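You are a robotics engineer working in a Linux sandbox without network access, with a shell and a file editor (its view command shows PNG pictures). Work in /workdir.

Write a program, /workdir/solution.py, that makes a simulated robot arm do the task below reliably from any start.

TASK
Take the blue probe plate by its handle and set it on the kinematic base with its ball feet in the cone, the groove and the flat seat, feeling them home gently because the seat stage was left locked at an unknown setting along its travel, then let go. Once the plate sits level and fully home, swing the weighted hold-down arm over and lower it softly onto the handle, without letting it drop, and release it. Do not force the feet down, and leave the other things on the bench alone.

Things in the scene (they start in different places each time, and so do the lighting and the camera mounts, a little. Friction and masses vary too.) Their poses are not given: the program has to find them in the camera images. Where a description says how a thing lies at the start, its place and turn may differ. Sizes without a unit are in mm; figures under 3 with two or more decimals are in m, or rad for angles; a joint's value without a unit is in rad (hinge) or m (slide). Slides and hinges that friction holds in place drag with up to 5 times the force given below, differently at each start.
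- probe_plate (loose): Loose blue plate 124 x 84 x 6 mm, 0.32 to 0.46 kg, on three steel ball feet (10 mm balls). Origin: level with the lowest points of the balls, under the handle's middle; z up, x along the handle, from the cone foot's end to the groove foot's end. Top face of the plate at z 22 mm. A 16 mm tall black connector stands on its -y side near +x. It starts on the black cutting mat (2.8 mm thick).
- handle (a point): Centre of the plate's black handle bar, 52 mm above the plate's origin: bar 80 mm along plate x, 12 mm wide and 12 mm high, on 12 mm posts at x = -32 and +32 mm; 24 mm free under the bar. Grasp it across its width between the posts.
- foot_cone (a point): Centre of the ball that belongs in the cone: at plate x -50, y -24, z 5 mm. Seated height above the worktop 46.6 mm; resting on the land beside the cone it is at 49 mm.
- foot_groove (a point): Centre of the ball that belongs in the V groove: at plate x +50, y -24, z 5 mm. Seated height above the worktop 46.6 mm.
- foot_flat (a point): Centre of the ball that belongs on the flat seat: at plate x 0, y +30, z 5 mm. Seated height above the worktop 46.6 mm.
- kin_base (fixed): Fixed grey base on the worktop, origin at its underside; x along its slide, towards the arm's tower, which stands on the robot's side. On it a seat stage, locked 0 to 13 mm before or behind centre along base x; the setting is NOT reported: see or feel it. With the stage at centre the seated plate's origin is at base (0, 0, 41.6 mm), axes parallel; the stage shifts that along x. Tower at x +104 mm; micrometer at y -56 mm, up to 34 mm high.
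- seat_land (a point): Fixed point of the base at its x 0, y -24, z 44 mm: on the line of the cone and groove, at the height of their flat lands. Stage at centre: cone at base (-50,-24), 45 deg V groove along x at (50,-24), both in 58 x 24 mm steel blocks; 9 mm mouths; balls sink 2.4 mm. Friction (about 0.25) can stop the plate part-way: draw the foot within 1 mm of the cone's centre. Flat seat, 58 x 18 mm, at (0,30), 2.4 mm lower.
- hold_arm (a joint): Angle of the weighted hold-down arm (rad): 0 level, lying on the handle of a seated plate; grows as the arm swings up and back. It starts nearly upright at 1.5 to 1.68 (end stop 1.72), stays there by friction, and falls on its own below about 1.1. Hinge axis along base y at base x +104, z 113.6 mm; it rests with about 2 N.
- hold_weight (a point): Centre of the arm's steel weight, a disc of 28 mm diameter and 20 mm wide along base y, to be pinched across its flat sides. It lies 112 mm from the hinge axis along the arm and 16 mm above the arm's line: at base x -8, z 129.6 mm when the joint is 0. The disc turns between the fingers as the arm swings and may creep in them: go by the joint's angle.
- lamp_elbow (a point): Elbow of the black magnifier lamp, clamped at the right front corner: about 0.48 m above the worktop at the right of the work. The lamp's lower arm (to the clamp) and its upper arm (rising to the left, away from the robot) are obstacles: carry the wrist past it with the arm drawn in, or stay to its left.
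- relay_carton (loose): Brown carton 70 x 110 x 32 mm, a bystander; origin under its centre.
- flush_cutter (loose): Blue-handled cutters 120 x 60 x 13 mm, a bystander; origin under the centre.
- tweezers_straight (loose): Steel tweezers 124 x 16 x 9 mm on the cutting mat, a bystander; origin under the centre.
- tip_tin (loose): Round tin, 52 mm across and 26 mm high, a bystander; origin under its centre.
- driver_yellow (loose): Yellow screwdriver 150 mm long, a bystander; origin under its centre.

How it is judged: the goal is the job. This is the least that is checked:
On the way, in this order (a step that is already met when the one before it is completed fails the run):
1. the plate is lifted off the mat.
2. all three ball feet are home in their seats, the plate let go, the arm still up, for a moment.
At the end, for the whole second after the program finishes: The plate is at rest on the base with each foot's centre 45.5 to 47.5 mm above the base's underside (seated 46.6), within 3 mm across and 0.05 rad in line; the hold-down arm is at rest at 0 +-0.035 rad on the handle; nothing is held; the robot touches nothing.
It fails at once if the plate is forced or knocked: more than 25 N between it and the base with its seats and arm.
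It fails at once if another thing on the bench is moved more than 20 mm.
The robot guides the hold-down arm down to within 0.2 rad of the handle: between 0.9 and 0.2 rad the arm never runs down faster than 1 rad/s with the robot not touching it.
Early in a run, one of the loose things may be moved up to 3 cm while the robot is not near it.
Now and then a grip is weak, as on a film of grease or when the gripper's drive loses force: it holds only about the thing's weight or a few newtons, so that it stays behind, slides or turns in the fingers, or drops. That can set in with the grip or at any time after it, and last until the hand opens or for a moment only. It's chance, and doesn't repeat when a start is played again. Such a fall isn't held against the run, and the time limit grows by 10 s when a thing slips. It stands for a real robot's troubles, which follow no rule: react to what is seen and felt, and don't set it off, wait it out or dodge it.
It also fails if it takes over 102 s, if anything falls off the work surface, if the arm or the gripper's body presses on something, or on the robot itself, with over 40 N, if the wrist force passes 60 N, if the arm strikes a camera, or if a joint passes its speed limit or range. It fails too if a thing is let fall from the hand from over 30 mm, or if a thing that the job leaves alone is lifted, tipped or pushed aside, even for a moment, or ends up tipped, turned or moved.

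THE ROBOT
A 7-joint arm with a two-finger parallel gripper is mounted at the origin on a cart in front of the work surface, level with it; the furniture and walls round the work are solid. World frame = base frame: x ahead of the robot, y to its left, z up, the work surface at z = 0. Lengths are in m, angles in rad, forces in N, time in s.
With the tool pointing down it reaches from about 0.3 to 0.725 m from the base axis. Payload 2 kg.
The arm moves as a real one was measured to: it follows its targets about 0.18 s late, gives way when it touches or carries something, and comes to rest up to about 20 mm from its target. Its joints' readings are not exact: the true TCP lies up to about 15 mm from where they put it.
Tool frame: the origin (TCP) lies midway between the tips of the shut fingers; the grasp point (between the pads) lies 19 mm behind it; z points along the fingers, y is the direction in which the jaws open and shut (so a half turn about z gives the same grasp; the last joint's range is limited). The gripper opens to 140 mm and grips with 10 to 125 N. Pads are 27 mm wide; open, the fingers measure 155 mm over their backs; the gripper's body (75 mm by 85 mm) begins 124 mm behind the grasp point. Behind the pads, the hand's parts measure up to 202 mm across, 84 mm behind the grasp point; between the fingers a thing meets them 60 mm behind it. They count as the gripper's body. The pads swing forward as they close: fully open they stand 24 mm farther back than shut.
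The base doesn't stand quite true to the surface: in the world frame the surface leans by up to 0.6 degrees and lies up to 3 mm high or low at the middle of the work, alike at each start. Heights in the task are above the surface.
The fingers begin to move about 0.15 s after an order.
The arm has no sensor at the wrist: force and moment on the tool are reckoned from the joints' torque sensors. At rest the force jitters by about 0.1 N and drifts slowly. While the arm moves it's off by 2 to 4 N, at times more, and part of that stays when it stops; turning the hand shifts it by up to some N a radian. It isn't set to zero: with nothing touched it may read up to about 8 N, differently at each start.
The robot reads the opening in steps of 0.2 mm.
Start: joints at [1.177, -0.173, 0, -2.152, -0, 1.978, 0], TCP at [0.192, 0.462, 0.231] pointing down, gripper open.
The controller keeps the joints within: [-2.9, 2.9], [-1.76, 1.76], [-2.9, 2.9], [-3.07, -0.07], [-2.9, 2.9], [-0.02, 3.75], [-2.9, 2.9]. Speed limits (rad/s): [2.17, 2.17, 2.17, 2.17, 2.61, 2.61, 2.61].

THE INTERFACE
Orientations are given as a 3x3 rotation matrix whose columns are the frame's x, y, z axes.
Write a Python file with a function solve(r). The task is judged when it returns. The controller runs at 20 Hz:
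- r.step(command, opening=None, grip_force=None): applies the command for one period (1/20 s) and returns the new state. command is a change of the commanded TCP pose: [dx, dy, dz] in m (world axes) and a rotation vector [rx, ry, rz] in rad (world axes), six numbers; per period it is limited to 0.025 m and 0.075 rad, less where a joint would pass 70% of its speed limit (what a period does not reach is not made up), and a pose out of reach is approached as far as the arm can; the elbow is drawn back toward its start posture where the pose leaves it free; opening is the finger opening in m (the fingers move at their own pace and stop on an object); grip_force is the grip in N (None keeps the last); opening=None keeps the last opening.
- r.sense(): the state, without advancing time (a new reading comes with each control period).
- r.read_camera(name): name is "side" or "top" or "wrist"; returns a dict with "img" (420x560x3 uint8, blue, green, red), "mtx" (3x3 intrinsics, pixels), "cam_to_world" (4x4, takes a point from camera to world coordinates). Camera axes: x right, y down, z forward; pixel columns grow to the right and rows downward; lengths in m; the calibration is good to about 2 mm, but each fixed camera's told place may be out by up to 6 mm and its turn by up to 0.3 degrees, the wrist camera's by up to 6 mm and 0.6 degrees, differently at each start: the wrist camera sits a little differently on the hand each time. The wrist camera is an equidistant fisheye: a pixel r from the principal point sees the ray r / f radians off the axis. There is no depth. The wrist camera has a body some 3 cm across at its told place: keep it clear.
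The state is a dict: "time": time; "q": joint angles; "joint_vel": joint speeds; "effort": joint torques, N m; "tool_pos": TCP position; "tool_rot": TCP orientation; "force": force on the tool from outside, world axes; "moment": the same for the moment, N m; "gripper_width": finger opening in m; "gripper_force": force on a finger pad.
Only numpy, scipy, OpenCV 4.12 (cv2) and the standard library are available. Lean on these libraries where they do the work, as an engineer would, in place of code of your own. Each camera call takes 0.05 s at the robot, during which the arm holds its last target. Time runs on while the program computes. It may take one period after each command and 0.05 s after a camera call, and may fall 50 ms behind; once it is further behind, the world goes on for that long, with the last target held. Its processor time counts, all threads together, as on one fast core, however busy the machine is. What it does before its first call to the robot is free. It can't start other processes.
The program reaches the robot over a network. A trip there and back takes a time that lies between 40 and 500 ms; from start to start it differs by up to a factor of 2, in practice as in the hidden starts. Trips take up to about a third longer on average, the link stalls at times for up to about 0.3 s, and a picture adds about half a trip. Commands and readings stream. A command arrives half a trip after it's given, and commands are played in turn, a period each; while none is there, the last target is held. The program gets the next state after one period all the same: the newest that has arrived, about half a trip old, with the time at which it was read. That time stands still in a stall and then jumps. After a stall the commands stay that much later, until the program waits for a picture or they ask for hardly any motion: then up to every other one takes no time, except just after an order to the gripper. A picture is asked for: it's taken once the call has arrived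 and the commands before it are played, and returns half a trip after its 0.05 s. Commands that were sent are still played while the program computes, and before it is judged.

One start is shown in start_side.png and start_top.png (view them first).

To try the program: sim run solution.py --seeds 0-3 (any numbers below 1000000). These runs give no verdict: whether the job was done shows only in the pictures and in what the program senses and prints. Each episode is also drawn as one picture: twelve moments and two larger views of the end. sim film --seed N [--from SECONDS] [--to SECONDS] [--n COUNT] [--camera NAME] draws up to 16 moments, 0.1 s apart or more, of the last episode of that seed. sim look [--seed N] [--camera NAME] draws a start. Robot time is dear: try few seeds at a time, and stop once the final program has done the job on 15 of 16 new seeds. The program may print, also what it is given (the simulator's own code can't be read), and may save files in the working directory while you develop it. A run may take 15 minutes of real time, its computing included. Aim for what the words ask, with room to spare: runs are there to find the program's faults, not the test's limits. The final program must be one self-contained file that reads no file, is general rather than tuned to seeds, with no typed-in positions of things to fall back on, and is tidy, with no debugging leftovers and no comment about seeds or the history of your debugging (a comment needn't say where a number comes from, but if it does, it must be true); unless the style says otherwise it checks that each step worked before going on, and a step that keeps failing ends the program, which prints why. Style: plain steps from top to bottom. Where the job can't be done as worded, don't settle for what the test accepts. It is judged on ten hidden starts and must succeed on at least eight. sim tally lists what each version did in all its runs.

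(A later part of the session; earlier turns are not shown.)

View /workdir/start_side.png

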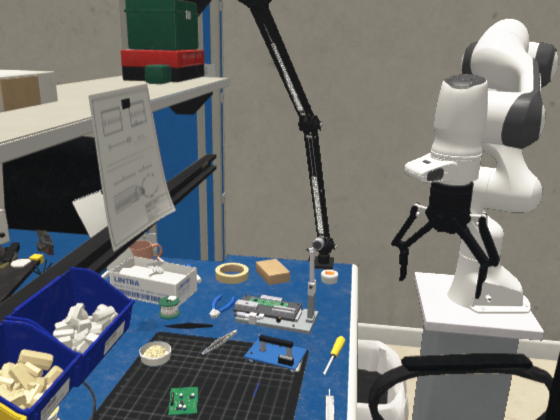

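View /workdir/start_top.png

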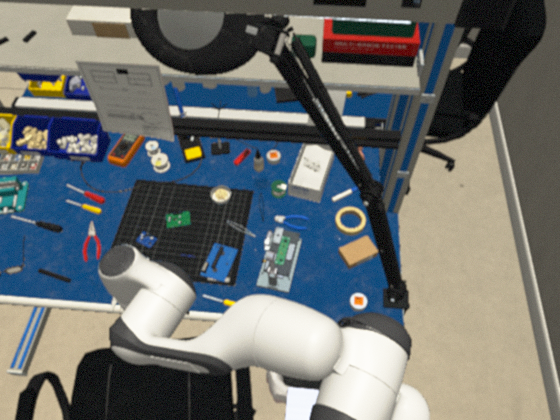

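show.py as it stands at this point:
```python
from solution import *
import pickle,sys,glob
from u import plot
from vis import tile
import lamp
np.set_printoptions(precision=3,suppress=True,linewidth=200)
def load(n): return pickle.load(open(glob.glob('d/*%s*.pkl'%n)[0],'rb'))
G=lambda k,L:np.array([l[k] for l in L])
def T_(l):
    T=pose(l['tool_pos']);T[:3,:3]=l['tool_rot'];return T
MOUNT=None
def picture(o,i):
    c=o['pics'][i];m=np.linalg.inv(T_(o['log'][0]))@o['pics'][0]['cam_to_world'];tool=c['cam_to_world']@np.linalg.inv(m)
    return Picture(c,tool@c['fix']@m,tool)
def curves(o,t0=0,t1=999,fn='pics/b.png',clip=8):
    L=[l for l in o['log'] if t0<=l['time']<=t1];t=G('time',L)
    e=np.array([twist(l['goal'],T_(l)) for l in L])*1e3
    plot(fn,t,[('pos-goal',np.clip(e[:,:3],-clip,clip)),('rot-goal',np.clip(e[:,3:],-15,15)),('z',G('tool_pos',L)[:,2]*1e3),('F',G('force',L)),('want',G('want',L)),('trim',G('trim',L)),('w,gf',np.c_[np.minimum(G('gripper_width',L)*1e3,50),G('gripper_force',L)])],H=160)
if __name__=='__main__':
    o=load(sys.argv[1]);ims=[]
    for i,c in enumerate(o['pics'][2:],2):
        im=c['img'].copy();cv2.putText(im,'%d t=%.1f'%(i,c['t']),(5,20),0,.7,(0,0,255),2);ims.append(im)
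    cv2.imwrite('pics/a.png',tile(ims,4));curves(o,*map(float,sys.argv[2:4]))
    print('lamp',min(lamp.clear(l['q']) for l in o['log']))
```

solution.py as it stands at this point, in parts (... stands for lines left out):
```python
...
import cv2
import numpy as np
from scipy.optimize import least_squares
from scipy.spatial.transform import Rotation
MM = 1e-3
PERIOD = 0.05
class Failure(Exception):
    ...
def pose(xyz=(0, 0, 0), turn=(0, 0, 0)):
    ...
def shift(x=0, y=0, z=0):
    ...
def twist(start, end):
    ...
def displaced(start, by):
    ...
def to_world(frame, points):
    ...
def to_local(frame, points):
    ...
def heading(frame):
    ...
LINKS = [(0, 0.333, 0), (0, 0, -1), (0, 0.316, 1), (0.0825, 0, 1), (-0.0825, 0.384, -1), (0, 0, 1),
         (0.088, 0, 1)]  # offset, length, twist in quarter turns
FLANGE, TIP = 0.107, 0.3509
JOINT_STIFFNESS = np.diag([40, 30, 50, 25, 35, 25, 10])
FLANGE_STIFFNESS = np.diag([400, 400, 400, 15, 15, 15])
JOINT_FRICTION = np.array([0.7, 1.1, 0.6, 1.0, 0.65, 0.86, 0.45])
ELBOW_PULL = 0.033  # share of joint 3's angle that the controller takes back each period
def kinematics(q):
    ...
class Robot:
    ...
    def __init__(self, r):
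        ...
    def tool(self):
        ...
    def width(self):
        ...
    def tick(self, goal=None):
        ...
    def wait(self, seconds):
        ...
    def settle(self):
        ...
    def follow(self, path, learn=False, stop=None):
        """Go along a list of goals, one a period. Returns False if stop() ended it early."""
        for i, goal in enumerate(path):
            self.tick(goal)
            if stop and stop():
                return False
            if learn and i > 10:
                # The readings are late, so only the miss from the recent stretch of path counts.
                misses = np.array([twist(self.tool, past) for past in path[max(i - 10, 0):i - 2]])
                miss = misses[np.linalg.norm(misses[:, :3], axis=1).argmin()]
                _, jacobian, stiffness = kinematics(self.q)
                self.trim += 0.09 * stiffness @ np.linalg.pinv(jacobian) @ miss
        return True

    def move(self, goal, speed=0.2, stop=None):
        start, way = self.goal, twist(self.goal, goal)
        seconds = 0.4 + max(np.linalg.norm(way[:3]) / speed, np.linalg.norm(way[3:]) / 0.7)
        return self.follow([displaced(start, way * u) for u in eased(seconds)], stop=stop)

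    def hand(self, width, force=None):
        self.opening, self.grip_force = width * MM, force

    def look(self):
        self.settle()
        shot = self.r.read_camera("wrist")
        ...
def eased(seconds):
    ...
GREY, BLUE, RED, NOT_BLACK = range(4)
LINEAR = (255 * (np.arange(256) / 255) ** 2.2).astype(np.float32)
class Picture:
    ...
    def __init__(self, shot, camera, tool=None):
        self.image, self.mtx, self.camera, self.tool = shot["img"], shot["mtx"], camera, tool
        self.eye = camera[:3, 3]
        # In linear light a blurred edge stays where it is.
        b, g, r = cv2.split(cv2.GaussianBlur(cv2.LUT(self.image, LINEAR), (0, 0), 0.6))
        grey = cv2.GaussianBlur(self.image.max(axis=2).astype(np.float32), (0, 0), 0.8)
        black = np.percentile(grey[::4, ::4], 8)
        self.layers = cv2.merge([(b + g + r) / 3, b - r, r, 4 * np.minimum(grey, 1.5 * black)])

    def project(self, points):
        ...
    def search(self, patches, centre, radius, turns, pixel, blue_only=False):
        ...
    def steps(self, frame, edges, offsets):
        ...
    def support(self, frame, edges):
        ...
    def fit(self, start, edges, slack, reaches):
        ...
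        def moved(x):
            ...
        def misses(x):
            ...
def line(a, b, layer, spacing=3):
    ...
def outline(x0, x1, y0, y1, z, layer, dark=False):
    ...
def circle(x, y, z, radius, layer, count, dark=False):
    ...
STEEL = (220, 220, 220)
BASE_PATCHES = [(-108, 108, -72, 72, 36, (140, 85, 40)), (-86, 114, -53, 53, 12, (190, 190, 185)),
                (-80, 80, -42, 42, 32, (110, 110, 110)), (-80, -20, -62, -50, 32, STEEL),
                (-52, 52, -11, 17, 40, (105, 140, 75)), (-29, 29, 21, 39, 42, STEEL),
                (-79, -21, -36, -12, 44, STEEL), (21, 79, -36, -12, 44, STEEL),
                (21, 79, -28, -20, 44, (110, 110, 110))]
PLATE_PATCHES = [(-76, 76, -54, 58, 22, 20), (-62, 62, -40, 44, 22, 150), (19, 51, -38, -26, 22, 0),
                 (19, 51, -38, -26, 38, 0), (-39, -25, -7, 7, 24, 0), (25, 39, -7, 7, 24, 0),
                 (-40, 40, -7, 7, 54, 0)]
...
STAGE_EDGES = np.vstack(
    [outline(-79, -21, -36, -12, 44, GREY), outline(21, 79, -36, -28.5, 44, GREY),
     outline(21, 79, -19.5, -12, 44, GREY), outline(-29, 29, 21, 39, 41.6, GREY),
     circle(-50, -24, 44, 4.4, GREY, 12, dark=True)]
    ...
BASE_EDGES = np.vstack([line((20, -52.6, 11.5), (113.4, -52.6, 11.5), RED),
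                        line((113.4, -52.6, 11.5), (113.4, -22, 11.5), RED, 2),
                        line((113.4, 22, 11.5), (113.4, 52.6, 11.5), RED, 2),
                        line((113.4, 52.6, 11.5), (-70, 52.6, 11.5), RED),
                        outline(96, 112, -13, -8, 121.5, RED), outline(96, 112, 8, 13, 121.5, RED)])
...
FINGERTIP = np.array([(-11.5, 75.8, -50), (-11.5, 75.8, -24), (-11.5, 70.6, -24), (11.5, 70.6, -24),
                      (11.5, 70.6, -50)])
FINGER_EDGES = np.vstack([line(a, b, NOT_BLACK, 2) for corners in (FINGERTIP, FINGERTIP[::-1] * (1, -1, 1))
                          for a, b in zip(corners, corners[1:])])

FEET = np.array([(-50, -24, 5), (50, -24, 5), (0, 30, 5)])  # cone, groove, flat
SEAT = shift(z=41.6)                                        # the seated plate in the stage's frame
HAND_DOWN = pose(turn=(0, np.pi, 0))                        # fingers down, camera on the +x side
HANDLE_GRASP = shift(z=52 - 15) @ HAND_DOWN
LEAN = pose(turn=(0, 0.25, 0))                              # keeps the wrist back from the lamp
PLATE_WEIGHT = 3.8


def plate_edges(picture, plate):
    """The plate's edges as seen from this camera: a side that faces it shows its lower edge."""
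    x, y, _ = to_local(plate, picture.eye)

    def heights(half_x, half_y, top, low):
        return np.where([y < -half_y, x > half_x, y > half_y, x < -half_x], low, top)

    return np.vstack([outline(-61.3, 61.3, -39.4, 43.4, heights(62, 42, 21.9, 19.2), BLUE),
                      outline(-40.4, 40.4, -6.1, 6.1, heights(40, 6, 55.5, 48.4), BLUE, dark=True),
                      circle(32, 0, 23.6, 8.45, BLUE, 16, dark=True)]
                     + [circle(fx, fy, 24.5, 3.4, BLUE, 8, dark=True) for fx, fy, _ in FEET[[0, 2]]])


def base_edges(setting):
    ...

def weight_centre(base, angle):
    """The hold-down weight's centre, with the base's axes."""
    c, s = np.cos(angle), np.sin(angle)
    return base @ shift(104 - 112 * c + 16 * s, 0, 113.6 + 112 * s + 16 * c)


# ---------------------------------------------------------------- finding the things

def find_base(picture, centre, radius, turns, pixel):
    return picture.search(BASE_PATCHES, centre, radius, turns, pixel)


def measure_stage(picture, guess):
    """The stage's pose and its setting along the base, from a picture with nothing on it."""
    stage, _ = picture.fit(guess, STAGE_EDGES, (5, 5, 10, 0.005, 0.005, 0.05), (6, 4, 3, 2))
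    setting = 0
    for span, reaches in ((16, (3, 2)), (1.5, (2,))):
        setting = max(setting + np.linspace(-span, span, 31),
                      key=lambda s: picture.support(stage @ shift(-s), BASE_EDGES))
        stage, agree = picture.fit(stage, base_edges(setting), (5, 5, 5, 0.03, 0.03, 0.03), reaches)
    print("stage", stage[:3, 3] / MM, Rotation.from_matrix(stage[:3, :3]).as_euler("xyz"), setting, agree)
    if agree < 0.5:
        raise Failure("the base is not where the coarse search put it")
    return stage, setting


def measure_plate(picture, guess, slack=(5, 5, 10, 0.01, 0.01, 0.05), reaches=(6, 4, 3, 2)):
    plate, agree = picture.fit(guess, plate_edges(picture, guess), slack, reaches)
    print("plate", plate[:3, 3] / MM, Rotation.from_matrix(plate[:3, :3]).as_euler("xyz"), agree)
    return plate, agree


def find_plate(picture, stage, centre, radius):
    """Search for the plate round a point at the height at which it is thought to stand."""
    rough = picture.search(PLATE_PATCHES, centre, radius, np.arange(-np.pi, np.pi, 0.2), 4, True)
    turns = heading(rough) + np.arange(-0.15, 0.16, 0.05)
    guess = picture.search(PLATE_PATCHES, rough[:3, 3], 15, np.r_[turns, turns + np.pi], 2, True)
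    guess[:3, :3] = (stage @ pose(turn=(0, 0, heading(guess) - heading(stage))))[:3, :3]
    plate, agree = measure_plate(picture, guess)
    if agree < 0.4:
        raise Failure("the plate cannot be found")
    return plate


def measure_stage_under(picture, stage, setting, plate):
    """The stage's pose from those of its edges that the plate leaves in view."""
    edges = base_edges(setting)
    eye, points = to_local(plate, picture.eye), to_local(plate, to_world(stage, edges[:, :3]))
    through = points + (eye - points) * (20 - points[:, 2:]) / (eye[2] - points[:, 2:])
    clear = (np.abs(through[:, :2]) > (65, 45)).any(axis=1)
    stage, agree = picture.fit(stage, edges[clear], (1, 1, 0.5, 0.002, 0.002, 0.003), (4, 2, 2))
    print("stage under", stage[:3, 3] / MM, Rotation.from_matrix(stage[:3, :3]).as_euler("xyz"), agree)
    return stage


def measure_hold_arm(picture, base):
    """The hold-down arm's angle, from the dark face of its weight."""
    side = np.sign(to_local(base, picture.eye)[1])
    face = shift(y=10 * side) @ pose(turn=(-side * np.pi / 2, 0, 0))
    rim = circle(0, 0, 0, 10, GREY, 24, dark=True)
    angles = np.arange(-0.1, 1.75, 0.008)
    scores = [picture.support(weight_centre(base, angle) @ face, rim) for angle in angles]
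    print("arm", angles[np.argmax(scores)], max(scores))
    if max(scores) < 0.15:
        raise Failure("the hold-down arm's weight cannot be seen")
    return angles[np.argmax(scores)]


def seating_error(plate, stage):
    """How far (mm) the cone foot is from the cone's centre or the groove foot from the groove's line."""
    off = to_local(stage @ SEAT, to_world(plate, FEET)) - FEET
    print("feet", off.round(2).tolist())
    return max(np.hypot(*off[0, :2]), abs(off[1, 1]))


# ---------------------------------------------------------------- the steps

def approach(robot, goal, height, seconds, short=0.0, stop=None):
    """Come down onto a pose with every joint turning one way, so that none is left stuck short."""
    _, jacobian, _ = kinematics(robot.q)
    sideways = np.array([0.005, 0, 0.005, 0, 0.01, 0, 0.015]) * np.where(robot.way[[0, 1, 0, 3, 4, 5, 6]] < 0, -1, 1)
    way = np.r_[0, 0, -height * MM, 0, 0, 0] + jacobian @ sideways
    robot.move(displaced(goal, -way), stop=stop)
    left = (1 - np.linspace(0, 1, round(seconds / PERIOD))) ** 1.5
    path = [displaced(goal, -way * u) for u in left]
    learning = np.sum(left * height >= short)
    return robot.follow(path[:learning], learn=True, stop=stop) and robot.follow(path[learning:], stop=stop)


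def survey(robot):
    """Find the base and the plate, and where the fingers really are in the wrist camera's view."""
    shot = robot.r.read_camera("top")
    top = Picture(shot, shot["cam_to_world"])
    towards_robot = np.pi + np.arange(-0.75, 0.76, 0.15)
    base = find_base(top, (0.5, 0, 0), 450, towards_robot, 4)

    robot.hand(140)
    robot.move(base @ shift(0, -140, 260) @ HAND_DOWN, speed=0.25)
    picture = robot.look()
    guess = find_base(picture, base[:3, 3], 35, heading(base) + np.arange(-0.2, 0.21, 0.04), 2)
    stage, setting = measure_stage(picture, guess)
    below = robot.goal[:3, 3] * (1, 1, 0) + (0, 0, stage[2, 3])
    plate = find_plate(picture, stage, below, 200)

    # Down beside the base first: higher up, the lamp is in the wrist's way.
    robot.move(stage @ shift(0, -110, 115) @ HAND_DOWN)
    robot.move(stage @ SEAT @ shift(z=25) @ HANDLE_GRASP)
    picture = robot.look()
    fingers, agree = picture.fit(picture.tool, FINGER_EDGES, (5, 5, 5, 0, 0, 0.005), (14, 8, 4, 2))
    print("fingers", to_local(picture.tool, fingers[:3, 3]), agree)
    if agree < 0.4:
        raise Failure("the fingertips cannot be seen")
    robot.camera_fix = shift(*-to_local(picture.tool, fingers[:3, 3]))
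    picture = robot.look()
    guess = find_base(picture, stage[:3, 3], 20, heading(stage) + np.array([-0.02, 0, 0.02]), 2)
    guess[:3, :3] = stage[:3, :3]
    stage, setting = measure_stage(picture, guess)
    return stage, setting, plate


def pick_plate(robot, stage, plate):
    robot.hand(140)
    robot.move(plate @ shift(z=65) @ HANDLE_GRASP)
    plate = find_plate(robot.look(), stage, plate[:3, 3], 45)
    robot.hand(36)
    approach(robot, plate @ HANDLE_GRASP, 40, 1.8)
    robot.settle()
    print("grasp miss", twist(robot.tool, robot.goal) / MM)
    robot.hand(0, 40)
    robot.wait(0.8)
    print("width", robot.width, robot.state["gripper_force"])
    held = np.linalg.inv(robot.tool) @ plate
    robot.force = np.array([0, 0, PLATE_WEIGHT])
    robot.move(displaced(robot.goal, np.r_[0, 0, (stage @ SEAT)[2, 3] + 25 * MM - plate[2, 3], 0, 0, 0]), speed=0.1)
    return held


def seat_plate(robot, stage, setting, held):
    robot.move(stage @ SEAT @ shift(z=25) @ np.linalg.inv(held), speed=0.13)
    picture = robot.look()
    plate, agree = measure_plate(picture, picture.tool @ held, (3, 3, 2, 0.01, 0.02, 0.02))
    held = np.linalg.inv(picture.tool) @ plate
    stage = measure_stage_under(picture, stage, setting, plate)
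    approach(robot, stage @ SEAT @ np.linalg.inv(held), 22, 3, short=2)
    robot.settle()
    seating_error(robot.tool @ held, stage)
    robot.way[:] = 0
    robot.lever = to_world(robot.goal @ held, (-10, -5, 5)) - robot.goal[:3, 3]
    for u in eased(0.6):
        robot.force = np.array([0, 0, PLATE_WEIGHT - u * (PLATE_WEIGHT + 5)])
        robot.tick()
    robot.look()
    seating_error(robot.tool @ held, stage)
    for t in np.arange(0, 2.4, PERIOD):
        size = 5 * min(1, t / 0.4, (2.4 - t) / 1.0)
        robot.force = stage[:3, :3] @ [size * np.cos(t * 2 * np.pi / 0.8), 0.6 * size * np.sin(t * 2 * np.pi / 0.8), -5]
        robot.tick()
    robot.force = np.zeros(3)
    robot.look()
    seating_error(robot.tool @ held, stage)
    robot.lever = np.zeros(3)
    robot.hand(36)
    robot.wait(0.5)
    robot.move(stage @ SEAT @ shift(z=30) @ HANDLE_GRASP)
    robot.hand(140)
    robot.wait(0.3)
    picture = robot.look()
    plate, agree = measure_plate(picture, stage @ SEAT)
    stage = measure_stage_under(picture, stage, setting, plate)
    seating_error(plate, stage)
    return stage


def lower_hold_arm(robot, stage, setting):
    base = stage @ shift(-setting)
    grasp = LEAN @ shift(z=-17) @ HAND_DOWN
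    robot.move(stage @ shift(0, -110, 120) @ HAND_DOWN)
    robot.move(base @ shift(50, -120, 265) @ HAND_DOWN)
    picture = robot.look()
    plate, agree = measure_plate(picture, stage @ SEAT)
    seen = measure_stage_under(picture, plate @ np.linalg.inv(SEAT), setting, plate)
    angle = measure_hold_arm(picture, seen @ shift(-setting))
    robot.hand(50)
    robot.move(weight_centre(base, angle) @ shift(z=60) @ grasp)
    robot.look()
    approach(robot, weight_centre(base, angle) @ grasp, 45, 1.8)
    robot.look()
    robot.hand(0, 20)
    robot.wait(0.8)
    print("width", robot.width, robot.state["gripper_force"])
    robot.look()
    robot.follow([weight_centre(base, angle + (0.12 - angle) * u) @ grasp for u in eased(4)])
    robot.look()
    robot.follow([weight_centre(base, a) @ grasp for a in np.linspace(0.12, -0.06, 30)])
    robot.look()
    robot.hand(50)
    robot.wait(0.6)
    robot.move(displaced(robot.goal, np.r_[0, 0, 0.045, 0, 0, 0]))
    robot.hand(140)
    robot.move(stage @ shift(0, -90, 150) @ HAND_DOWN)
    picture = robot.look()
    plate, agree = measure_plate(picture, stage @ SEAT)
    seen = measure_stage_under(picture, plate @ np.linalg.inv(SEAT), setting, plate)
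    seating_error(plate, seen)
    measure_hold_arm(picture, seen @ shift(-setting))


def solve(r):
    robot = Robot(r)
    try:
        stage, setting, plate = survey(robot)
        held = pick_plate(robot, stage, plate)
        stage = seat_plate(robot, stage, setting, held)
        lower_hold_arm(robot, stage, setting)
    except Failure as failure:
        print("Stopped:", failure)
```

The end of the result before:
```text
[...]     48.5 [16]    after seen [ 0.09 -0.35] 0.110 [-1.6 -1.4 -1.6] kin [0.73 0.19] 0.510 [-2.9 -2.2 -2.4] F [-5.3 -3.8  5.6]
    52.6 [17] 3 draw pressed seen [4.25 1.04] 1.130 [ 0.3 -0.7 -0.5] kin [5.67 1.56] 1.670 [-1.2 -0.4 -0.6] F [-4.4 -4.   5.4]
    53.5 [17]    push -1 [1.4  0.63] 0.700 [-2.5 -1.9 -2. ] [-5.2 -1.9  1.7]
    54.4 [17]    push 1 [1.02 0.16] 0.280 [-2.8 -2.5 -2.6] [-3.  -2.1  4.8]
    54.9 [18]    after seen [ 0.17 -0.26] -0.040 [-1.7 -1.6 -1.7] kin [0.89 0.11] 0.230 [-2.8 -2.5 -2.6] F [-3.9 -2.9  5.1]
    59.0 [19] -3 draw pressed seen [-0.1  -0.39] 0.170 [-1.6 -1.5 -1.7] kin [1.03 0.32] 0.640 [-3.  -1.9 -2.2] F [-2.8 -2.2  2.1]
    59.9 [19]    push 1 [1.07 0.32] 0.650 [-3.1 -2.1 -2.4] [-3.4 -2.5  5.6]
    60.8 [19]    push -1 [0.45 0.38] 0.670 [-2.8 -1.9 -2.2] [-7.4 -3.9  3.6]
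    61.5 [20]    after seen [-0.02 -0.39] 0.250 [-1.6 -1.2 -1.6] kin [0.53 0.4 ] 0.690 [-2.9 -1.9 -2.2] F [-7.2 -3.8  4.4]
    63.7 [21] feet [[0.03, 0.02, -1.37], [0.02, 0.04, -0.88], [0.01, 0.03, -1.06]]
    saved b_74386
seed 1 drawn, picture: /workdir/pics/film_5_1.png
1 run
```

```bash
cd /workdir; cat > o3.py <<'E'
from show import *
ims=[]
for n,I in (('a_',(2,3,5)),('b_',(2,3,5))):
  o=load(n)
  for i in I:
    o['pics'][i]['fix']=np.eye(4);p=picture(o,i);tool=p.tool
    f,a=p.fit(tool,FINGER_EDGES,(5,5,5,0,0,.005),(14,8,4,2));print('fingers',to_local(tool,f[:3,3]),a,np.percentile(p.image.max(2),8))
    A=cv2.cvtColor(cv2.resize(p.layers[225:295,165:445,3].astype(np.uint8),None,fx=3,fy=3,interpolation=cv2.INTER_CUBIC),cv2.COLOR_GRAY2BGR)
    B=cv2.resize(cv2.convertScaleAbs(p.image[225:295,165:445],alpha=1.7),None,fx=3,fy=3,interpolation=cv2.INTER_CUBIC)
    for im in (A,B):
      for u in p.project(to_world(f,FINGER_EDGES[:,:3])): cv2.circle(im,np.int32((u-(165,225)+.5)*3),1,(0,0,255),-1)
    ims+=[A,B]
cv2.imwrite('pics/a.png',tile(ims,2));curves(load('b_'),15,36,clip=5)
E
python3 o3.py
```

View /workdir/pics/a.png

View /workdir/pics/b.png

```text
fingers [ 1.601 -0.649 -4.087] 0.6951219512195121 31.0
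fingers [ 1.958 -0.748 -4.535] 0.9024390243902439 31.0
fingers [ 1.682 -0.552 -3.612] 0.7195121951219512 35.0
fingers [ 0.753  4.769 -2.898] 0.6341463414634146 33.0
fingers [-0.867  2.984 -9.211] 0.4634146341463415 31.0
fingers [ 0.76   4.874 -3.13 ] 0.6585365853658537 32.0
```

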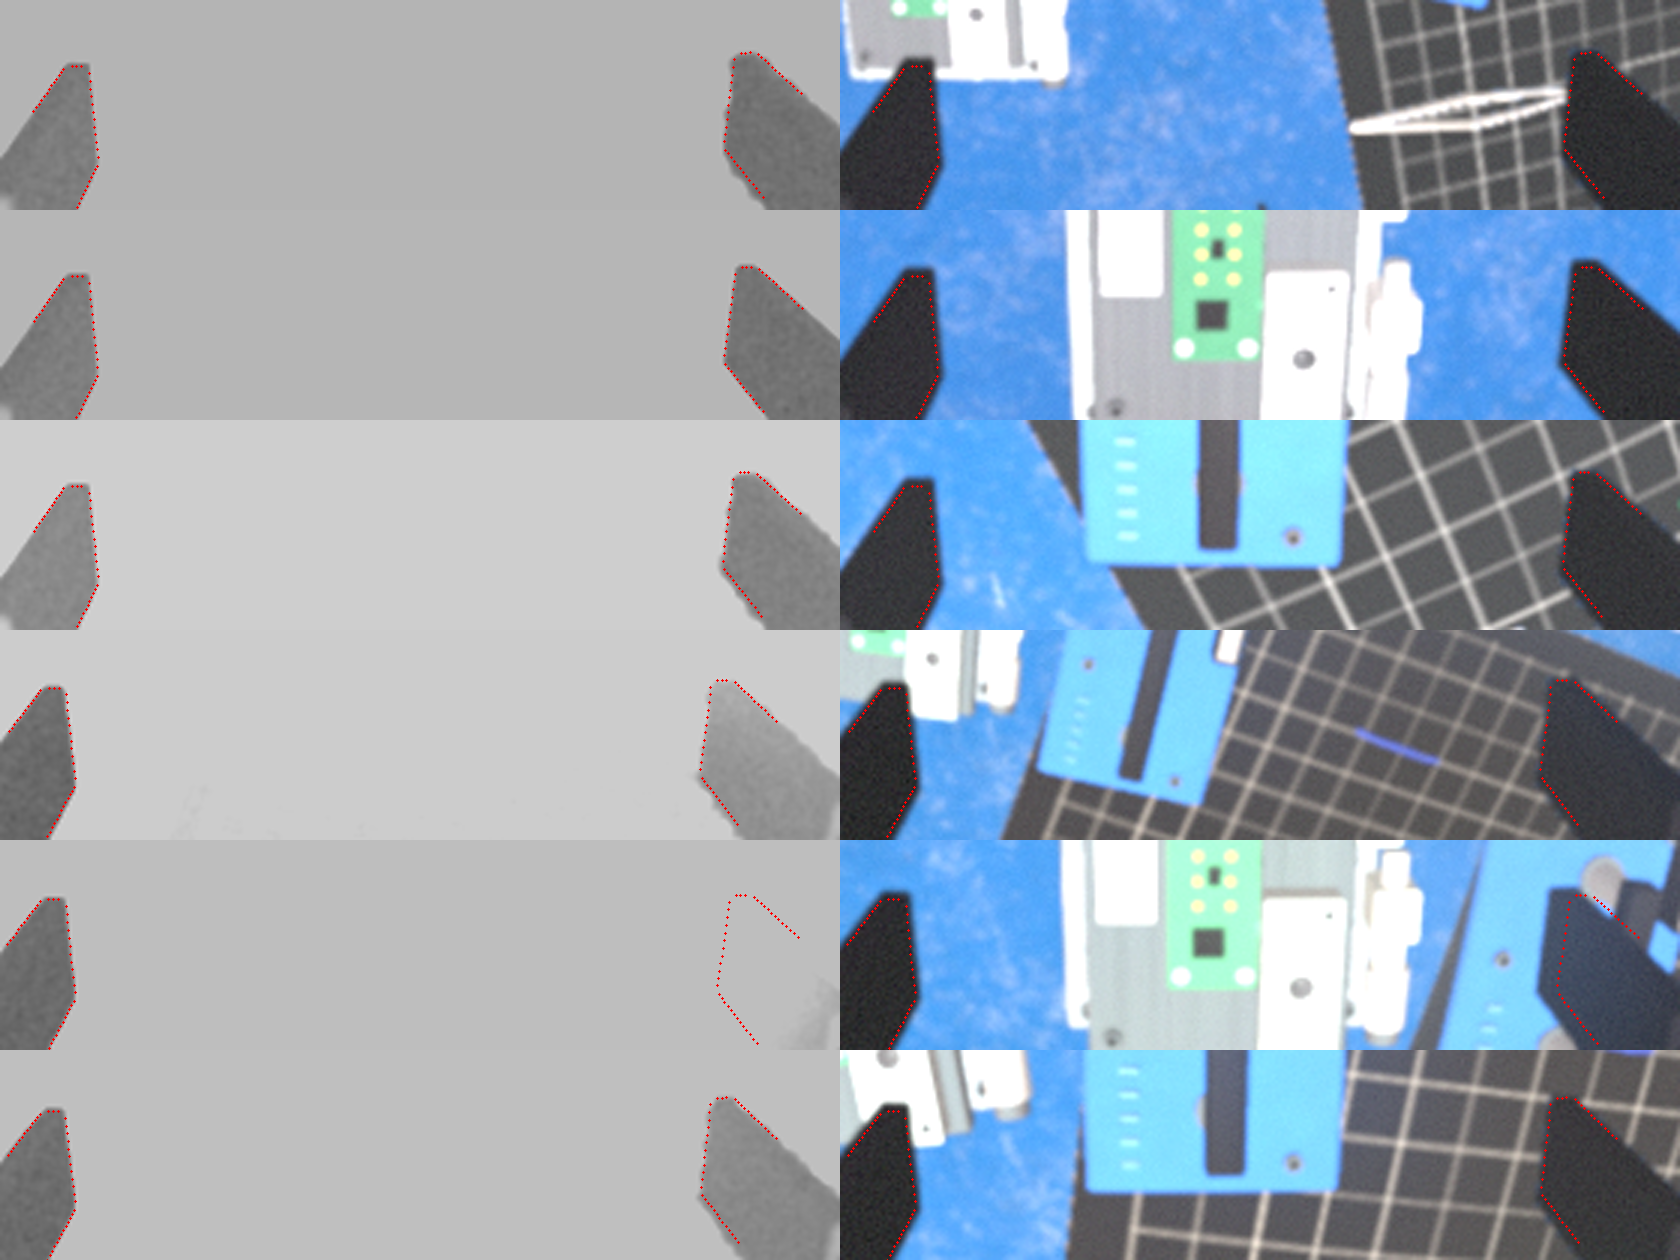

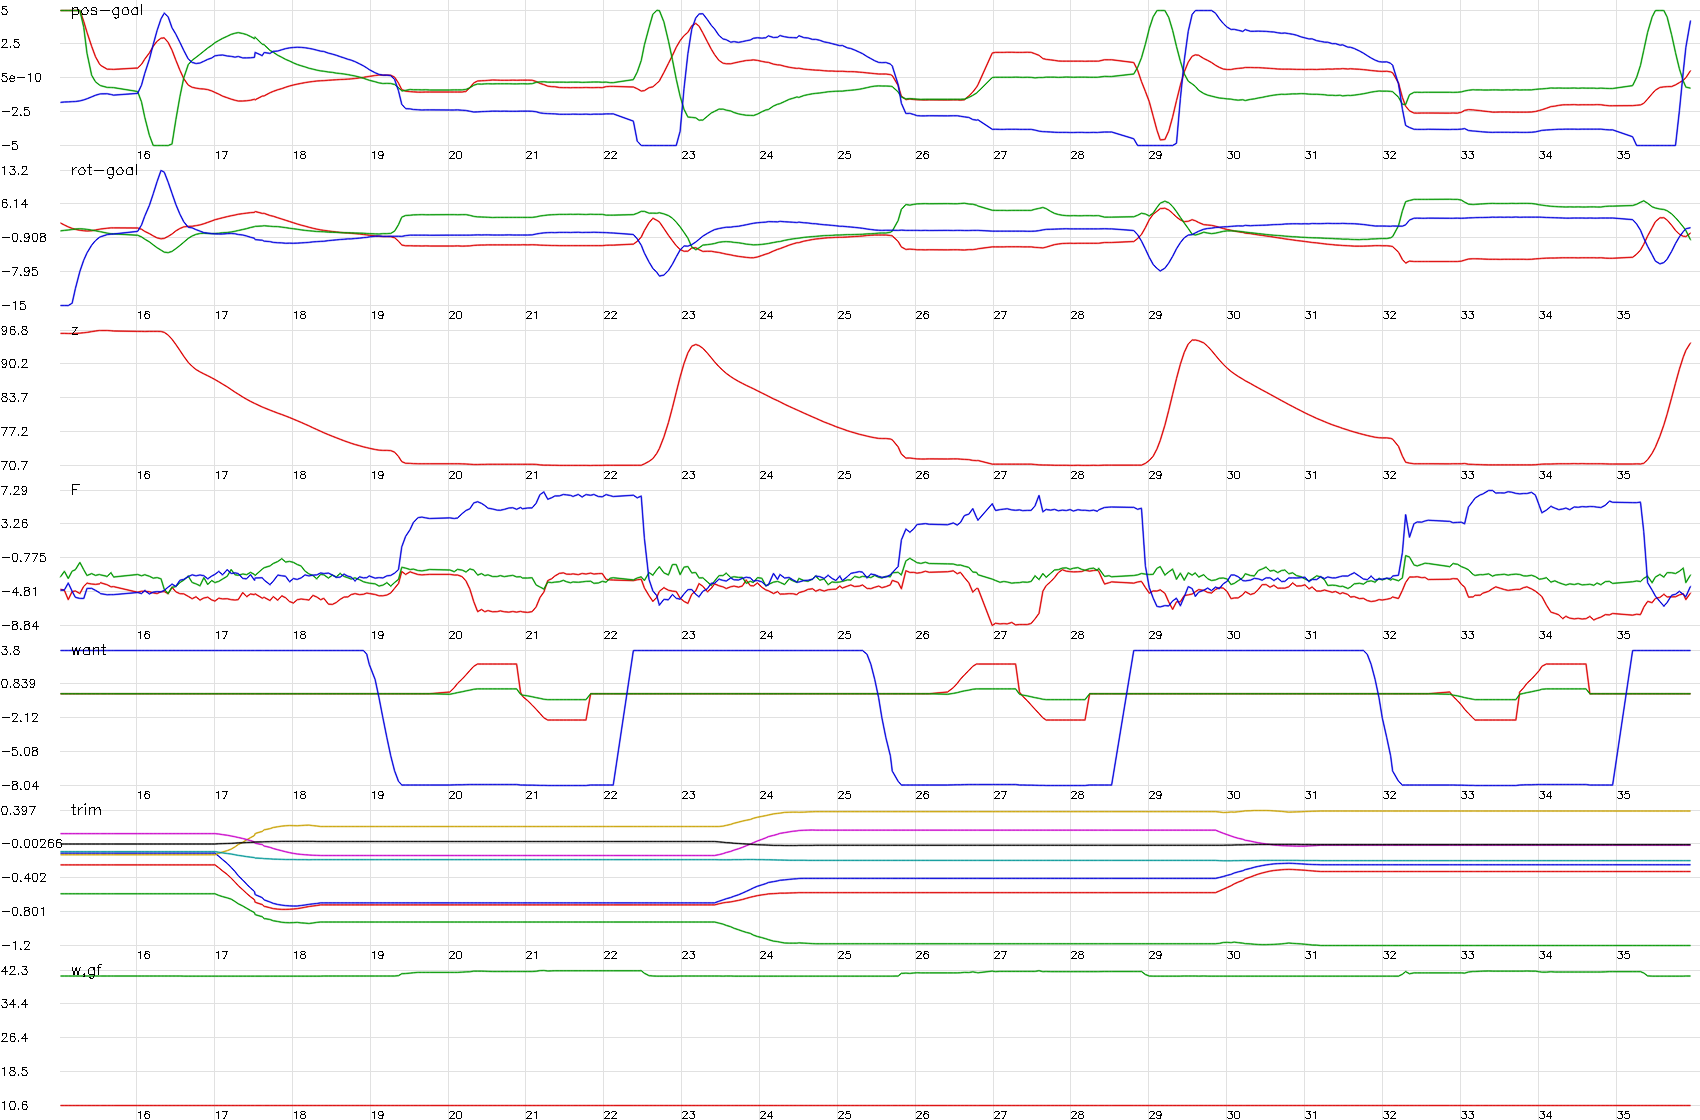

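```bash
cd /workdir; python3 - <<'E'
s=open('solution.py').read()

# robot
s=s.replace('''        for i, goal in enumerate(path):
            self.tick(goal)
            if stop and stop():
                return False
            if learn and i > 10:
                # The readings are late, so only the miss from the recent stretch of path counts.
                misses = np.array([twist(self.tool, past) for past in path[max(i - 10, 0):i - 2]])
                miss = misses[np.linalg.norm(misses[:, :3], axis=1).argmin()]
                _, jacobian, stiffness = kinematics(self.q)
                self.trim += 0.09 * stiffness @ np.linalg.pinv(jacobian) @ miss
        return True
''','''        for i, goal in enumerate(path):
            self.tick(goal)
            if stop and stop():
                self.goal = self.tool
                return False
            if learn and i >= 10:
                # The readings are late, so the miss is taken from the nearest of the recent goals.
                misses = np.array([twist(self.tool, past) for past in path[i - 10:i - 4]])
                sizes = np.linalg.norm(misses[:, :3], axis=1)
                miss = misses[sizes.argmin()] / max(1, sizes.min() / (3 * MM))
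                _, jacobian, stiffness = kinematics(self.q)
                self.trim += 0.09 * stiffness @ np.linalg.pinv(jacobian) @ miss
        return True
''')
a=s.index('    def hand(self');b=s.index('def eased')
s=s[:a]+'''    def approach(self, goal, height, seconds, stop, beyond=0):
        """Come down onto a pose from height (mm), and on by beyond (mm) to meet what is there.

        Every joint is kept turning one way, so that its friction is constant and can be trimmed out.
        """
        _, jacobian, _ = kinematics(self.q)
        senses = np.where(self.way[[0, 1, 0, 3, 4, 5, 6]] < 0, -1, 1)
        slant = jacobian @ (senses * [0.005, 0, 0.005, 0, 0.01, 0, 0.015]) - np.r_[0, 0, height * MM, 0, 0, 0]
        path = [displaced(goal, -slant * u ** 1.4) for u in np.linspace(1, 0, round(seconds / PERIOD))]
        rest = [shift(z=-depth) @ goal for depth in np.linspace(0, beyond, 12)]
        return (self.move(path[0], stop=stop) and self.follow(path, learn=True, stop=stop)
                and self.follow(rest, stop=stop))

    def exert(self, force, seconds):
        """Change the force that the hand exerts, smoothly."""
        start = self.force
        for u in eased(seconds):
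            self.force = start + (np.asarray(force) - start) * u
            self.tick()

    def pushed_up(self, limit):
        """A test for follow(): has the upward force on the hand risen by limit (N) since now?"""
        start = self.state["force"][2]
        return lambda: self.state["force"][2] - start > limit

    def hand(self, width, force=None):
        self.opening, self.grip_force = width * MM, force

    def grip(self, width, force):
        """Close the fingers. Returns whether they stopped on something of this width (mm)."""
        self.hand(0, force)
        self.wait(0.7)
        self.settle()
        return abs(self.width - width) < 3

    def release(self, width):
        self.hand(width)
        self.force = np.zeros(3)
        for _ in range(20):
            self.wait(0.1)
            if self.width > width - 3:
                return
        raise Failure("the fingers do not open")

    def look(self):
        self.settle()
        shot = self.r.read_camera("wrist")
        tool = shot["cam_to_world"] @ np.linalg.inv(self.mount)
        return Picture(shot, tool @ self.camera_fix @ self.mount, tool)


'''+s[b:]
s=s.replace('''        grey = cv2.GaussianBlur(self.image.max(axis=2).astype(np.float32), (0, 0), 0.8)
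        black = np.percentile(grey[::4, ::4], 8)
        self.layers = cv2.merge([(b + g + r) / 3, b - r, r, 4 * np.minimum(grey, 1.5 * black)])
''','''        black = np.percentile(g[::4, ::4], 8) + 0.1
        self.layers = cv2.merge([(b + g + r) / 3, b - r, r, 60 * np.log(np.clip(g / black, 0.5, 6))])
''')
s=s.replace("outline(-61.3, 61.3, -39.4, 43.4,","outline(-61.15, 61.15, -39.25, 43.25,")
s=s.replace("PLATE_WEIGHT = 3.8\n",'''WEIGHT_GRASP = LEAN @ shift(z=-17) @ HAND_DOWN
PLATE_WEIGHT = 3.8                                          # N
PRESS = 8                                                   # N, asked of the hand to seat the feet
CARRY = 32                                                  # mm above the seat
ATTEMPTS = 4
''')
a=s.index('# ---------------------------------------------------------------- finding')
s=s[:a]+'''# ---------------------------------------------------------------- finding the things

def measure_fingers(picture):
    """Where the open fingers appear, from where they should (mm), with the share of agreeing edges."""
    shifts = [picture.tool @ shift(x, y) for x in range(-8, 9) for y in range(-8, 9)]
    guess = max(shifts, key=lambda frame: picture.support(frame, FINGER_EDGES))
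    fingers, agree = picture.fit(guess, FINGER_EDGES, (5, 5, 5, 0, 0, 0.005), (6, 4, 3, 2))
    print("fingers", to_local(picture.tool, fingers[:3, 3]), agree)
    return to_local(picture.tool, fingers[:3, 3]), agree


def measure_bare_stage(picture, near):
    """The stage's pose and its setting (mm) along the base, from a picture with nothing on it."""
    guess = picture.search(BASE_PATCHES, near[:3, 3], 35, heading(near) + np.linspace(-0.2, 0.2, 11), 2)
    stage, _ = picture.fit(guess, STAGE_EDGES, (5, 5, 10, 0, 0, 0.05), (6, 4, 3, 2))
    setting = 0
    for span, reaches in ((16, (4, 3, 2)), (4, (2,)), (1, (2,))):
        setting = max(setting + np.linspace(-span, span, 25),
                      key=lambda s: picture.support(stage @ shift(-s), BASE_EDGES))
        stage, agree = picture.fit(stage, base_edges(setting), (5, 5, 5, 0.03, 0.03, 0.03), reaches)
    print("stage", stage[:3, 3] / MM, Rotation.from_matrix(stage[:3, :3]).as_euler("xyz"), setting, agree)
    if agree < 0.5:
        raise Failure("the base cannot be found")
    return stage, setting


def measure_covered_stage(picture, stage, setting, plate):
    """The stage's pose from those of its edges that the plate leaves in view."""
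    edges = base_edges(setting)
    eye, points = to_local(plate, picture.eye), to_local(plate, to_world(stage, edges[:, :3]))
    through = points + (eye - points) * (20 - points[:, 2:]) / (eye[2] - points[:, 2:])
    in_view = (np.abs(through[:, :2] - (0, 2)) > (65, 45)).any(axis=1)
    stage, agree = picture.fit(stage, edges[in_view], (2, 2, 1, 0.003, 0.003, 0.003), (6, 4, 2, 2))
    print("stage under", stage[:3, 3] / MM, Rotation.from_matrix(stage[:3, :3]).as_euler("xyz"), agree)
    if agree < 0.4:
        raise Failure("the base cannot be made out beside the plate")
    return stage


def measure_plate(picture, guess, slack=(5, 5, 10, 0.05, 0.05, 0.05), reaches=(8, 5, 3)):
    plate, _ = picture.fit(guess, plate_edges(picture, guess), slack, reaches)
    return picture.fit(plate, plate_edges(picture, plate), slack, (2, 2))


def find_plate(picture, stage, near, radius):
    """The plate's pose, on the bench, on the base or leaning between the two; None if not seen."""
    best_plate, best_agree = None, 0.45
    leaning = [(0.35, 0, 0), (-0.35, 0, 0), (0, 0.3, 0), (0, -0.3, 0)]
    for height, tilts in ((2, [(0, 0, 0)]), (42, [(0, 0, 0)]), (22, leaning)):
        centre = to_world(stage, [*to_local(stage, near)[:2], height])
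        rough = picture.search(PLATE_PATCHES, centre, radius, np.arange(-np.pi, np.pi, 0.2), 4, True)
        turns = heading(rough) + np.linspace(-0.15, 0.15, 7)
        for half_turn in (0, np.pi):
            guess = picture.search(PLATE_PATCHES, rough[:3, 3], 15, turns + half_turn, 2, True)
            for tilt in tilts:
                plate, agree = measure_plate(picture, guess @ shift(z=22) @ pose(turn=tilt) @ shift(z=-22))
                if agree > best_agree:
                    best_plate, best_agree = plate, agree
        if best_agree > 0.75:
            break
    if best_plate is not None:
        print("plate", best_plate[:3, 3] / MM, Rotation.from_matrix(best_plate[:3, :3]).as_euler("xyz"), best_agree)
    return best_plate


def measure_held_plate(robot, expected):
    """A picture, and the plate's pose in the tool's frame; None for it if it is not seen there."""
    picture = robot.look()
    fits = [measure_plate(picture, picture.tool @ expected @ shift(z=-drop)) for drop in (0, 12)]
    plate, agree = max(fits, key=lambda fit: fit[1])
    print("held", twist(picture.tool @ expected, plate) / MM, agree, robot.width, robot.state["gripper_force"])
    return picture, np.linalg.inv(picture.tool) @ plate if agree > 0.3 else None


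def measure_seating(picture, stage, setting):
    """The stage's pose, and how far (mm) the feet are from the cone's centre and the groove's line."""
    plate, agree = measure_plate(picture, stage @ SEAT)
    if agree < 0.45 or np.linalg.norm(to_local(stage @ SEAT, plate[:3, 3])) > 15:
        return stage, np.inf
    stage = measure_covered_stage(picture, stage, setting, plate)
    x, y, _ = to_local(stage @ SEAT, plate[:3, 3])
    level = stage @ SEAT @ pose((x * MM, y * MM, 0), (0, 0, heading(plate) - heading(stage)))
    level, _ = measure_plate(picture, level, (2, 2, 0, 0, 0, 0.02), (3,))
    off = to_local(stage @ SEAT, to_world(level, FEET)) - FEET
    print("feet", off[:2, :2].round(2).tolist(), (to_local(stage @ SEAT, to_world(plate, FEET)) - FEET)[:, 2].round(1), agree)
    return stage, max(np.hypot(*off[0, :2]), abs(off[1, 1]))


def measure_hold_arm(picture, base):
    """The hold-down arm's angle, from the dark face on the -y side of its weight."""
    face = shift(y=-10) @ pose(turn=(np.pi / 2, 0, 0))
    rim = circle(0, 0, 0, 10, GREY, 24, dark=True)
    angles = np.arange(-0.1, 1.75, 0.008)
    scores = [picture.support(weight_centre(base, angle) @ face, rim) for angle in angles]
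    print("arm", angles[np.argmax(scores)], max(scores))
    if max(scores) < 0.15:
        raise Failure("the hold-down arm's weight cannot be seen")
    return angles[np.argmax(scores)]


# ---------------------------------------------------------------- the steps

def beside(stage, height):
    """A pose to the left of the base, where the wrist can rise and sink clear of the lamp."""
    return stage @ shift(20, -140, height) @ HAND_DOWN


def survey(robot):
    """Find the base and the plate, and where the wrist camera really sits."""
    shot = robot.r.read_camera("top")
    towards_robot = np.pi + np.linspace(-0.75, 0.75, 11)
    base = Picture(shot, shot["cam_to_world"]).search(BASE_PATCHES, (0.5, 0, 0), 450, towards_robot, 4)

    robot.hand(140)
    robot.move(beside(base, 260), speed=0.25)
    overview = robot.look()
    stage, _ = measure_bare_stage(overview, base)
    plate = find_plate(overview, stage, robot.goal[:3, 3], 200)
    if plate is None:
        robot.move(beside(stage @ shift(-50, -60), 220))
        plate = find_plate(robot.look(), stage, robot.goal[:3, 3], 200)
    if plate is None:
        raise Failure("the plate cannot be found")

    robot.move(beside(stage, 120))
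    robot.move(stage @ SEAT @ shift(z=CARRY) @ HANDLE_GRASP)
    offset, agree = max(measure_fingers(overview), measure_fingers(robot.look()), key=lambda fit: fit[1])
    if agree < 0.55:
        raise Failure("the fingertips cannot be seen")
    robot.camera_fix = shift(*-offset)
    stage, setting = measure_bare_stage(robot.look(), stage)
    return stage, setting, plate


def pick_plate(robot, stage, plate):
    """Lift the plate to carrying height. Returns its pose in the tool's frame, or None on a slip."""
    grasp = plate @ HANDLE_GRASP
    robot.hand(36)
    if not robot.approach(grasp, 35, 1.8, robot.pushed_up(10)):
        print("The fingers touched something on the way to the handle.")
        return None
    print("grasp miss", twist(robot.tool, robot.goal) / MM)
    if not robot.grip(11, 40):
        print("The fingers did not close on the handle.")
        return None

    rise = max((stage @ SEAT)[2, 3] / MM + CARRY - plate[2, 3] / MM, 20)
    expected = np.linalg.inv(robot.tool) @ plate
    robot.force, robot.lever = np.array([0, 0, PLATE_WEIGHT]), np.zeros(3)
    if not robot.move(shift(z=rise) @ grasp, speed=0.08, stop=lambda: robot.width < 7):
        print("The plate slipped out of the fingers as it was lifted.")
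        return None
    _, held = measure_held_plate(robot, expected)
    if held is None or np.linalg.norm(to_world(expected, (0, 0, 52)) - to_world(held, (0, 0, 52))) > 6 * MM:
        print("The plate slid in the fingers; setting it down for a new grip.")
        if robot.width > 7:
            robot.move(grasp, speed=0.025, stop=robot.pushed_up(7))
        return None
    return held


def seat_plate(robot, stage, setting, held):
    """Carry the plate over the seats, lower it and feel the feet home. The fingers stay shut."""
    def dropped():
        return robot.width < 7

    robot.move(stage @ SEAT @ shift(z=CARRY) @ np.linalg.inv(held), speed=0.13, stop=dropped)
    picture, seen = measure_held_plate(robot, held)
    if dropped():
        print("The plate slipped out of the fingers on the way.")
        return
    if seen is not None:
        held = seen
        stage = measure_covered_stage(picture, stage, setting, picture.tool @ held)

    touched, bearing = robot.pushed_up(8), robot.pushed_up(4)
    robot.approach(stage @ SEAT @ np.linalg.inv(held), 24, 3.2, lambda: touched() or dropped(), beyond=3)
    if dropped():
        print("The plate slipped out of the fingers over the base.")
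        return
    print("touch", (to_local(stage @ SEAT, to_world(robot.tool @ held, FEET)) - FEET).round(1).tolist(), robot.state["force"])

    # Bear down lightly, a little towards the cone foot, and draw the feet along the groove each
    # way. The pull is enough to take a foot down the cone's wall, but not up the other side.
    robot.goal = robot.tool
    robot.lever = to_world(robot.goal @ held, (-10, -5, 5)) - robot.goal[:3, 3]
    robot.way[:] = 0
    robot.exert((0, 0, -PRESS), 0.6)
    _, jacobian, _ = kinematics(robot.q)
    for sense in (1, -1, 1):
        pull = sense * stage[:3, 0]
        robot.way = np.sign(np.linalg.pinv(jacobian) @ np.r_[pull, 0, 0, 0]) * [0.85, 0.85, 0.85, 0.85, 0, 0.85, 0]
        robot.exert(2.5 * pull - (0, 0, PRESS), 0.4)
        robot.wait(0.45)
        print("draw", (to_local(stage @ SEAT, to_world(robot.tool @ held, FEET)) - FEET).round(1).tolist(), robot.state["force"])
    if not bearing():
        print("The base was not felt under the plate.")
    robot.way[:] = 0
    robot.exert((0, 0, 0), 0.4)


def put_plate_home(robot, stage, setting, plate):
    """Pick, seat, let go and look, until the plate is seen to be home. Returns the stage's pose."""
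    travel = (stage @ SEAT @ shift(z=CARRY) @ HANDLE_GRASP)[2, 3]
    for _ in range(ATTEMPTS):
        above = plate @ shift(z=60) @ HANDLE_GRASP
        above[2, 3] = max(above[2, 3], travel)
        robot.move(above)
        plate = find_plate(robot.look(), stage, plate[:3, 3], 45)
        if plate is None:
            raise Failure("the plate is no longer where it was seen")

        held = pick_plate(robot, stage, plate)
        if held is not None:
            seat_plate(robot, stage, setting, held)
        robot.release(36)
        robot.move(shift(z=max(travel - robot.goal[2, 3], 0) / MM) @ robot.goal)
        robot.release(140)

        picture = robot.look()
        stage, error = measure_seating(picture, stage, setting)
        if error < 0.6:
            print(f"The plate is home, to within {error:.1f} mm.")
            return stage
        plate = find_plate(picture, stage, robot.goal[:3, 3], 90)
        if plate is None:
            raise Failure("the plate was lost and cannot be found standing on its feet")
        print("The plate is not home yet; taking it again.")
    raise Failure(f"the plate was not home after {ATTEMPTS} attempts")


def swing_hold_arm(robot, stage, setting, start, end):
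    """Pinch the weight, lead the arm from one angle to the other and let go; at 0, onto the handle."""
    def on_weight(angle):
        return weight_centre(stage @ shift(-setting), angle) @ WEIGHT_GRASP

    def lost():
        return robot.width < 15

    robot.move(shift(z=65) @ on_weight(start))
    stage = measure_covered_stage(robot.look(), stage, setting, stage @ SEAT)
    if not (robot.approach(on_weight(start), 45, 1.8, robot.pushed_up(10)) and robot.grip(20, 15)):
        print("The fingers did not close on the weight.")
    elif not robot.follow([on_weight(start + (max(end, 0.2) - start) * u) for u in eased(4)], stop=lost):
        print("The weight slipped out of the fingers.")
    elif end == 0:
        # The disc may have creeped, so go down until the handle stops the hand.
        robot.settle()
        pressing, track = robot.pushed_up(2.5), []

        def resting():
            time, height = robot.state["time"], robot.tool[2, 3]
            track.append((time, height))
            sunk = np.interp(time - 0.5, *np.transpose(track)) - height
            return time - track[0][0] > 1 and sunk < 1.5 * MM and pressing()

        path = [on_weight(a) for a in np.arange(0.2, -0.25, -0.1 * PERIOD)]
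        if robot.follow(path, stop=lambda: resting() or lost()) or lost():
            print("The handle was not felt under the arm.")
        print("rest", to_local(on_weight(0), robot.tool[:3, 3]), robot.state["force"])
        robot.way[:] = 0
        robot.settle()
    robot.release(50)
    robot.move(robot.goal @ shift(z=-55))


def inspect(robot, stage, setting):
    """From beside the base: the hold-down arm's angle, and the seating error in mm."""
    robot.hand(50)
    robot.move(beside(stage, max(to_local(stage, robot.goal[:3, 3])[2], 120)))
    robot.move(beside(stage, 260))
    picture = robot.look()
    seen, error = measure_seating(picture, stage, setting)
    return measure_hold_arm(picture, seen @ shift(-setting)), error


def solve(r):
    robot = Robot(r)
    try:
        stage, setting, plate = survey(robot)
        stage = put_plate_home(robot, stage, setting, plate)
        for _ in range(ATTEMPTS + 1):
            angle, error = inspect(robot, stage, setting)
            if angle > 1:
                swing_hold_arm(robot, stage, setting, angle, 0)
            elif error > 1 or abs(angle) > 0.05:
                print("The plate has left its seats under the arm; raising the arm to seat it again.")
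                swing_hold_arm(robot, stage, setting, angle, 1.6)
                if inspect(robot, stage, setting)[0] < 1.3:
                    continue
                robot.hand(140)
                robot.move(beside(stage, 120))
                stage = put_plate_home(robot, stage, setting, stage @ SEAT)
            else:
                print(f"Done: the arm rests on the handle at {angle:.2f} rad, the feet are within {error:.1f} mm.")
                return
        raise Failure("the hold-down arm could not be brought to rest on the seated plate")
    except Failure as failure:
        print("Stopped:", failure)
'''
open('solution.py','w').write(s)
E
cat > o3.py <<'E'
from show import *
import time
for n,I in (('a_',(2,3,5)),('b_',(2,3,5))):
  o=load(n)
  for i in I:
    o['pics'][i]['fix']=np.eye(4);t=time.process_time();measure_fingers(picture(o,i));print(time.process_time()-t)
for n,near,J,K in (('a_',pose((.5,.175,0),(0,0,2.84)),(9,10,16),6),('b_',pose((.53,.25,0),(0,0,-2.99)),(21,),6)):
  o=load(n);t=time.process_time();print(n)
  st,se=measure_bare_stage(picture(o,2),near);print(time.process_time()-t);t=time.process_time()
  pl=find_plate(picture(o,2),st,picture(o,2).tool[:3,3],200);print(time.process_time()-t)
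  st,se=measure_bare_stage(picture(o,4),st);pl=find_plate(picture(o,5),st,pl[:3,3],45)
  for j in J: measure_seating(picture(o,j),st,se)
  find_plate(picture(o,J[0]),st,picture(o,J[0]).tool[:3,3],90)
  class R: 
    width=0;state={'gripper_force':0}
    def look(s): return picture(o,K)
  for d in (shift(),shift(z=8),shift(z=18),shift(z=52)@pose(turn=(0,.15,0))@shift(z=-52),shift(5,0,12)):
    _,h=measure_held_plate(R(),np.linalg.inv(HANDLE_GRASP)@d);print('   ',None if h is None else (HANDLE_GRASP@h)[:3,3]*1e3)
E
python3 o3.py
```

```text
fingers [ 1.061 -0.821 -2.61 ] 0.6707317073170732
0.26422453999999984
fingers [ 0.935 -0.909 -2.687] 0.6463414634146342
0.24431586000000038
fingers [ 0.922 -0.844 -2.347] 0.6097560975609756
0.21176423
fingers [ 0.109  4.755 -1.677] 0.5853658536585366
0.24210405999999995
fingers [ 0.287  4.444 -2.643] 0.6341463414634146
0.24837881000000017
fingers [ 0.629  4.719 -1.609] 0.47560975609756095
0.2554789689999999
a_
stage [504.758 179.795   8.141] [0.008 0.017 2.864] 7.916666666666663 0.8744493392070485
0.3200454279999998
plate [560.917 415.96    7.899] [0.007 0.019 2.614] 0.8836206896551724
0.22179204999999946
stage [505.628 179.012   1.909] [0.007 0.02  2.865] 7.999999999999998 0.9515418502202643
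plate [553.062 418.845   5.629] [-0.004  0.01   2.616] 0.8706896551724138
stage under [505.559 178.776   2.092] [0.007 0.02  2.864] 0.8188976377952756
feet [[0.22, -0.09], [0.22, 0.06]] [-0.2 -0.2 -0.3] 0.8706896551724138
stage under [502.615 179.102   4.069] [0.005 0.013 2.863] 0.8866666666666667
feet [[0.36, -0.14], [0.36, -0.16]] [-0.6 -0.8 -1.7] 0.8405172413793104
stage under [503.273 180.085   3.071] [0.005 0.017 2.865] 0.875
feet [[0.42, -0.28], [0.42, -0.42]] [-0.2 -0.7 -1.3] 0.6853448275862069
plate [504.762 179.433  43.438] [0.005 0.02  2.865] 0.8706896551724138
held [  0.018   1.808   5.189  19.227 -17.334   4.276] 0.49137931034482757 0 0
    [ 0.401 -1.732  5.199]
held [  0.143   1.758  -2.811  19.309 -17.431   4.25 ] 0.49137931034482757 0 0
    [ 0.398 -1.734  5.199]
held [  0.294   1.695 -12.808  19.242 -17.299   4.258] 0.4870689655172414 0 0
    [ 0.4   -1.734  5.2  ]
held [ -7.436   3.97    4.467  60.619 126.889   5.762] 0.49137931034482757 0 0
    [ 0.403 -1.735  5.189]
held [  5.001   0.341  -6.721  19.184 -17.281   4.226] 0.4870689655172414 0 0
    [ 0.403 -1.732  5.206]
b_
stage [525.704 253.639   6.854] [ 0.004  0.007 -2.955] -5.916666666666668 0.8568281938325991
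0.2709029100000002
plate [555.333 387.401   8.565] [-0.002  0.017 -3.072] 0.8706896551724138
0.2389183190000006
stage [528.861 256.175  -3.036] [ 0.008  0.017 -2.951] -5.0 0.9559471365638766
plate [553.521 391.255  -1.445] [ 0.002  0.02  -3.072] 0.8491379310344828
stage under [529.034 256.189  -3.006] [ 0.009  0.019 -2.951] 0.8467153284671532
feet [[0.26, 0.19], [0.26, 0.1]] [-0.7 -0.2 -0.4] 0.8577586206896551
plate [528.047 256.201  38.142] [ 0.01   0.014 -2.952] 0.8577586206896551
held [-0.733 -1.242  2.795  4.306  4.185  2.148] 0.47844827586206895 0 0
    [0.902 1.099 2.805]
held [-0.573 -1.267 -5.196  4.311  4.082  2.126] 0.47844827586206895 0 0
    [0.903 1.1   2.813]
held [ -0.361  -1.297 -15.234   4.175   3.884   2.237] 0.47844827586206895 0 0
    [0.894 1.101 2.773]
held [ -8.372  -2.725   2.074 -24.459 152.151   1.552] 0.47844827586206895 0 0
    [0.924 1.101 2.819]
held [ 4.404 -0.327 -9.13   4.212  4.792  2.17 ] 0.47844827586206895 0 0
    [0.915 1.095 2.782]
```

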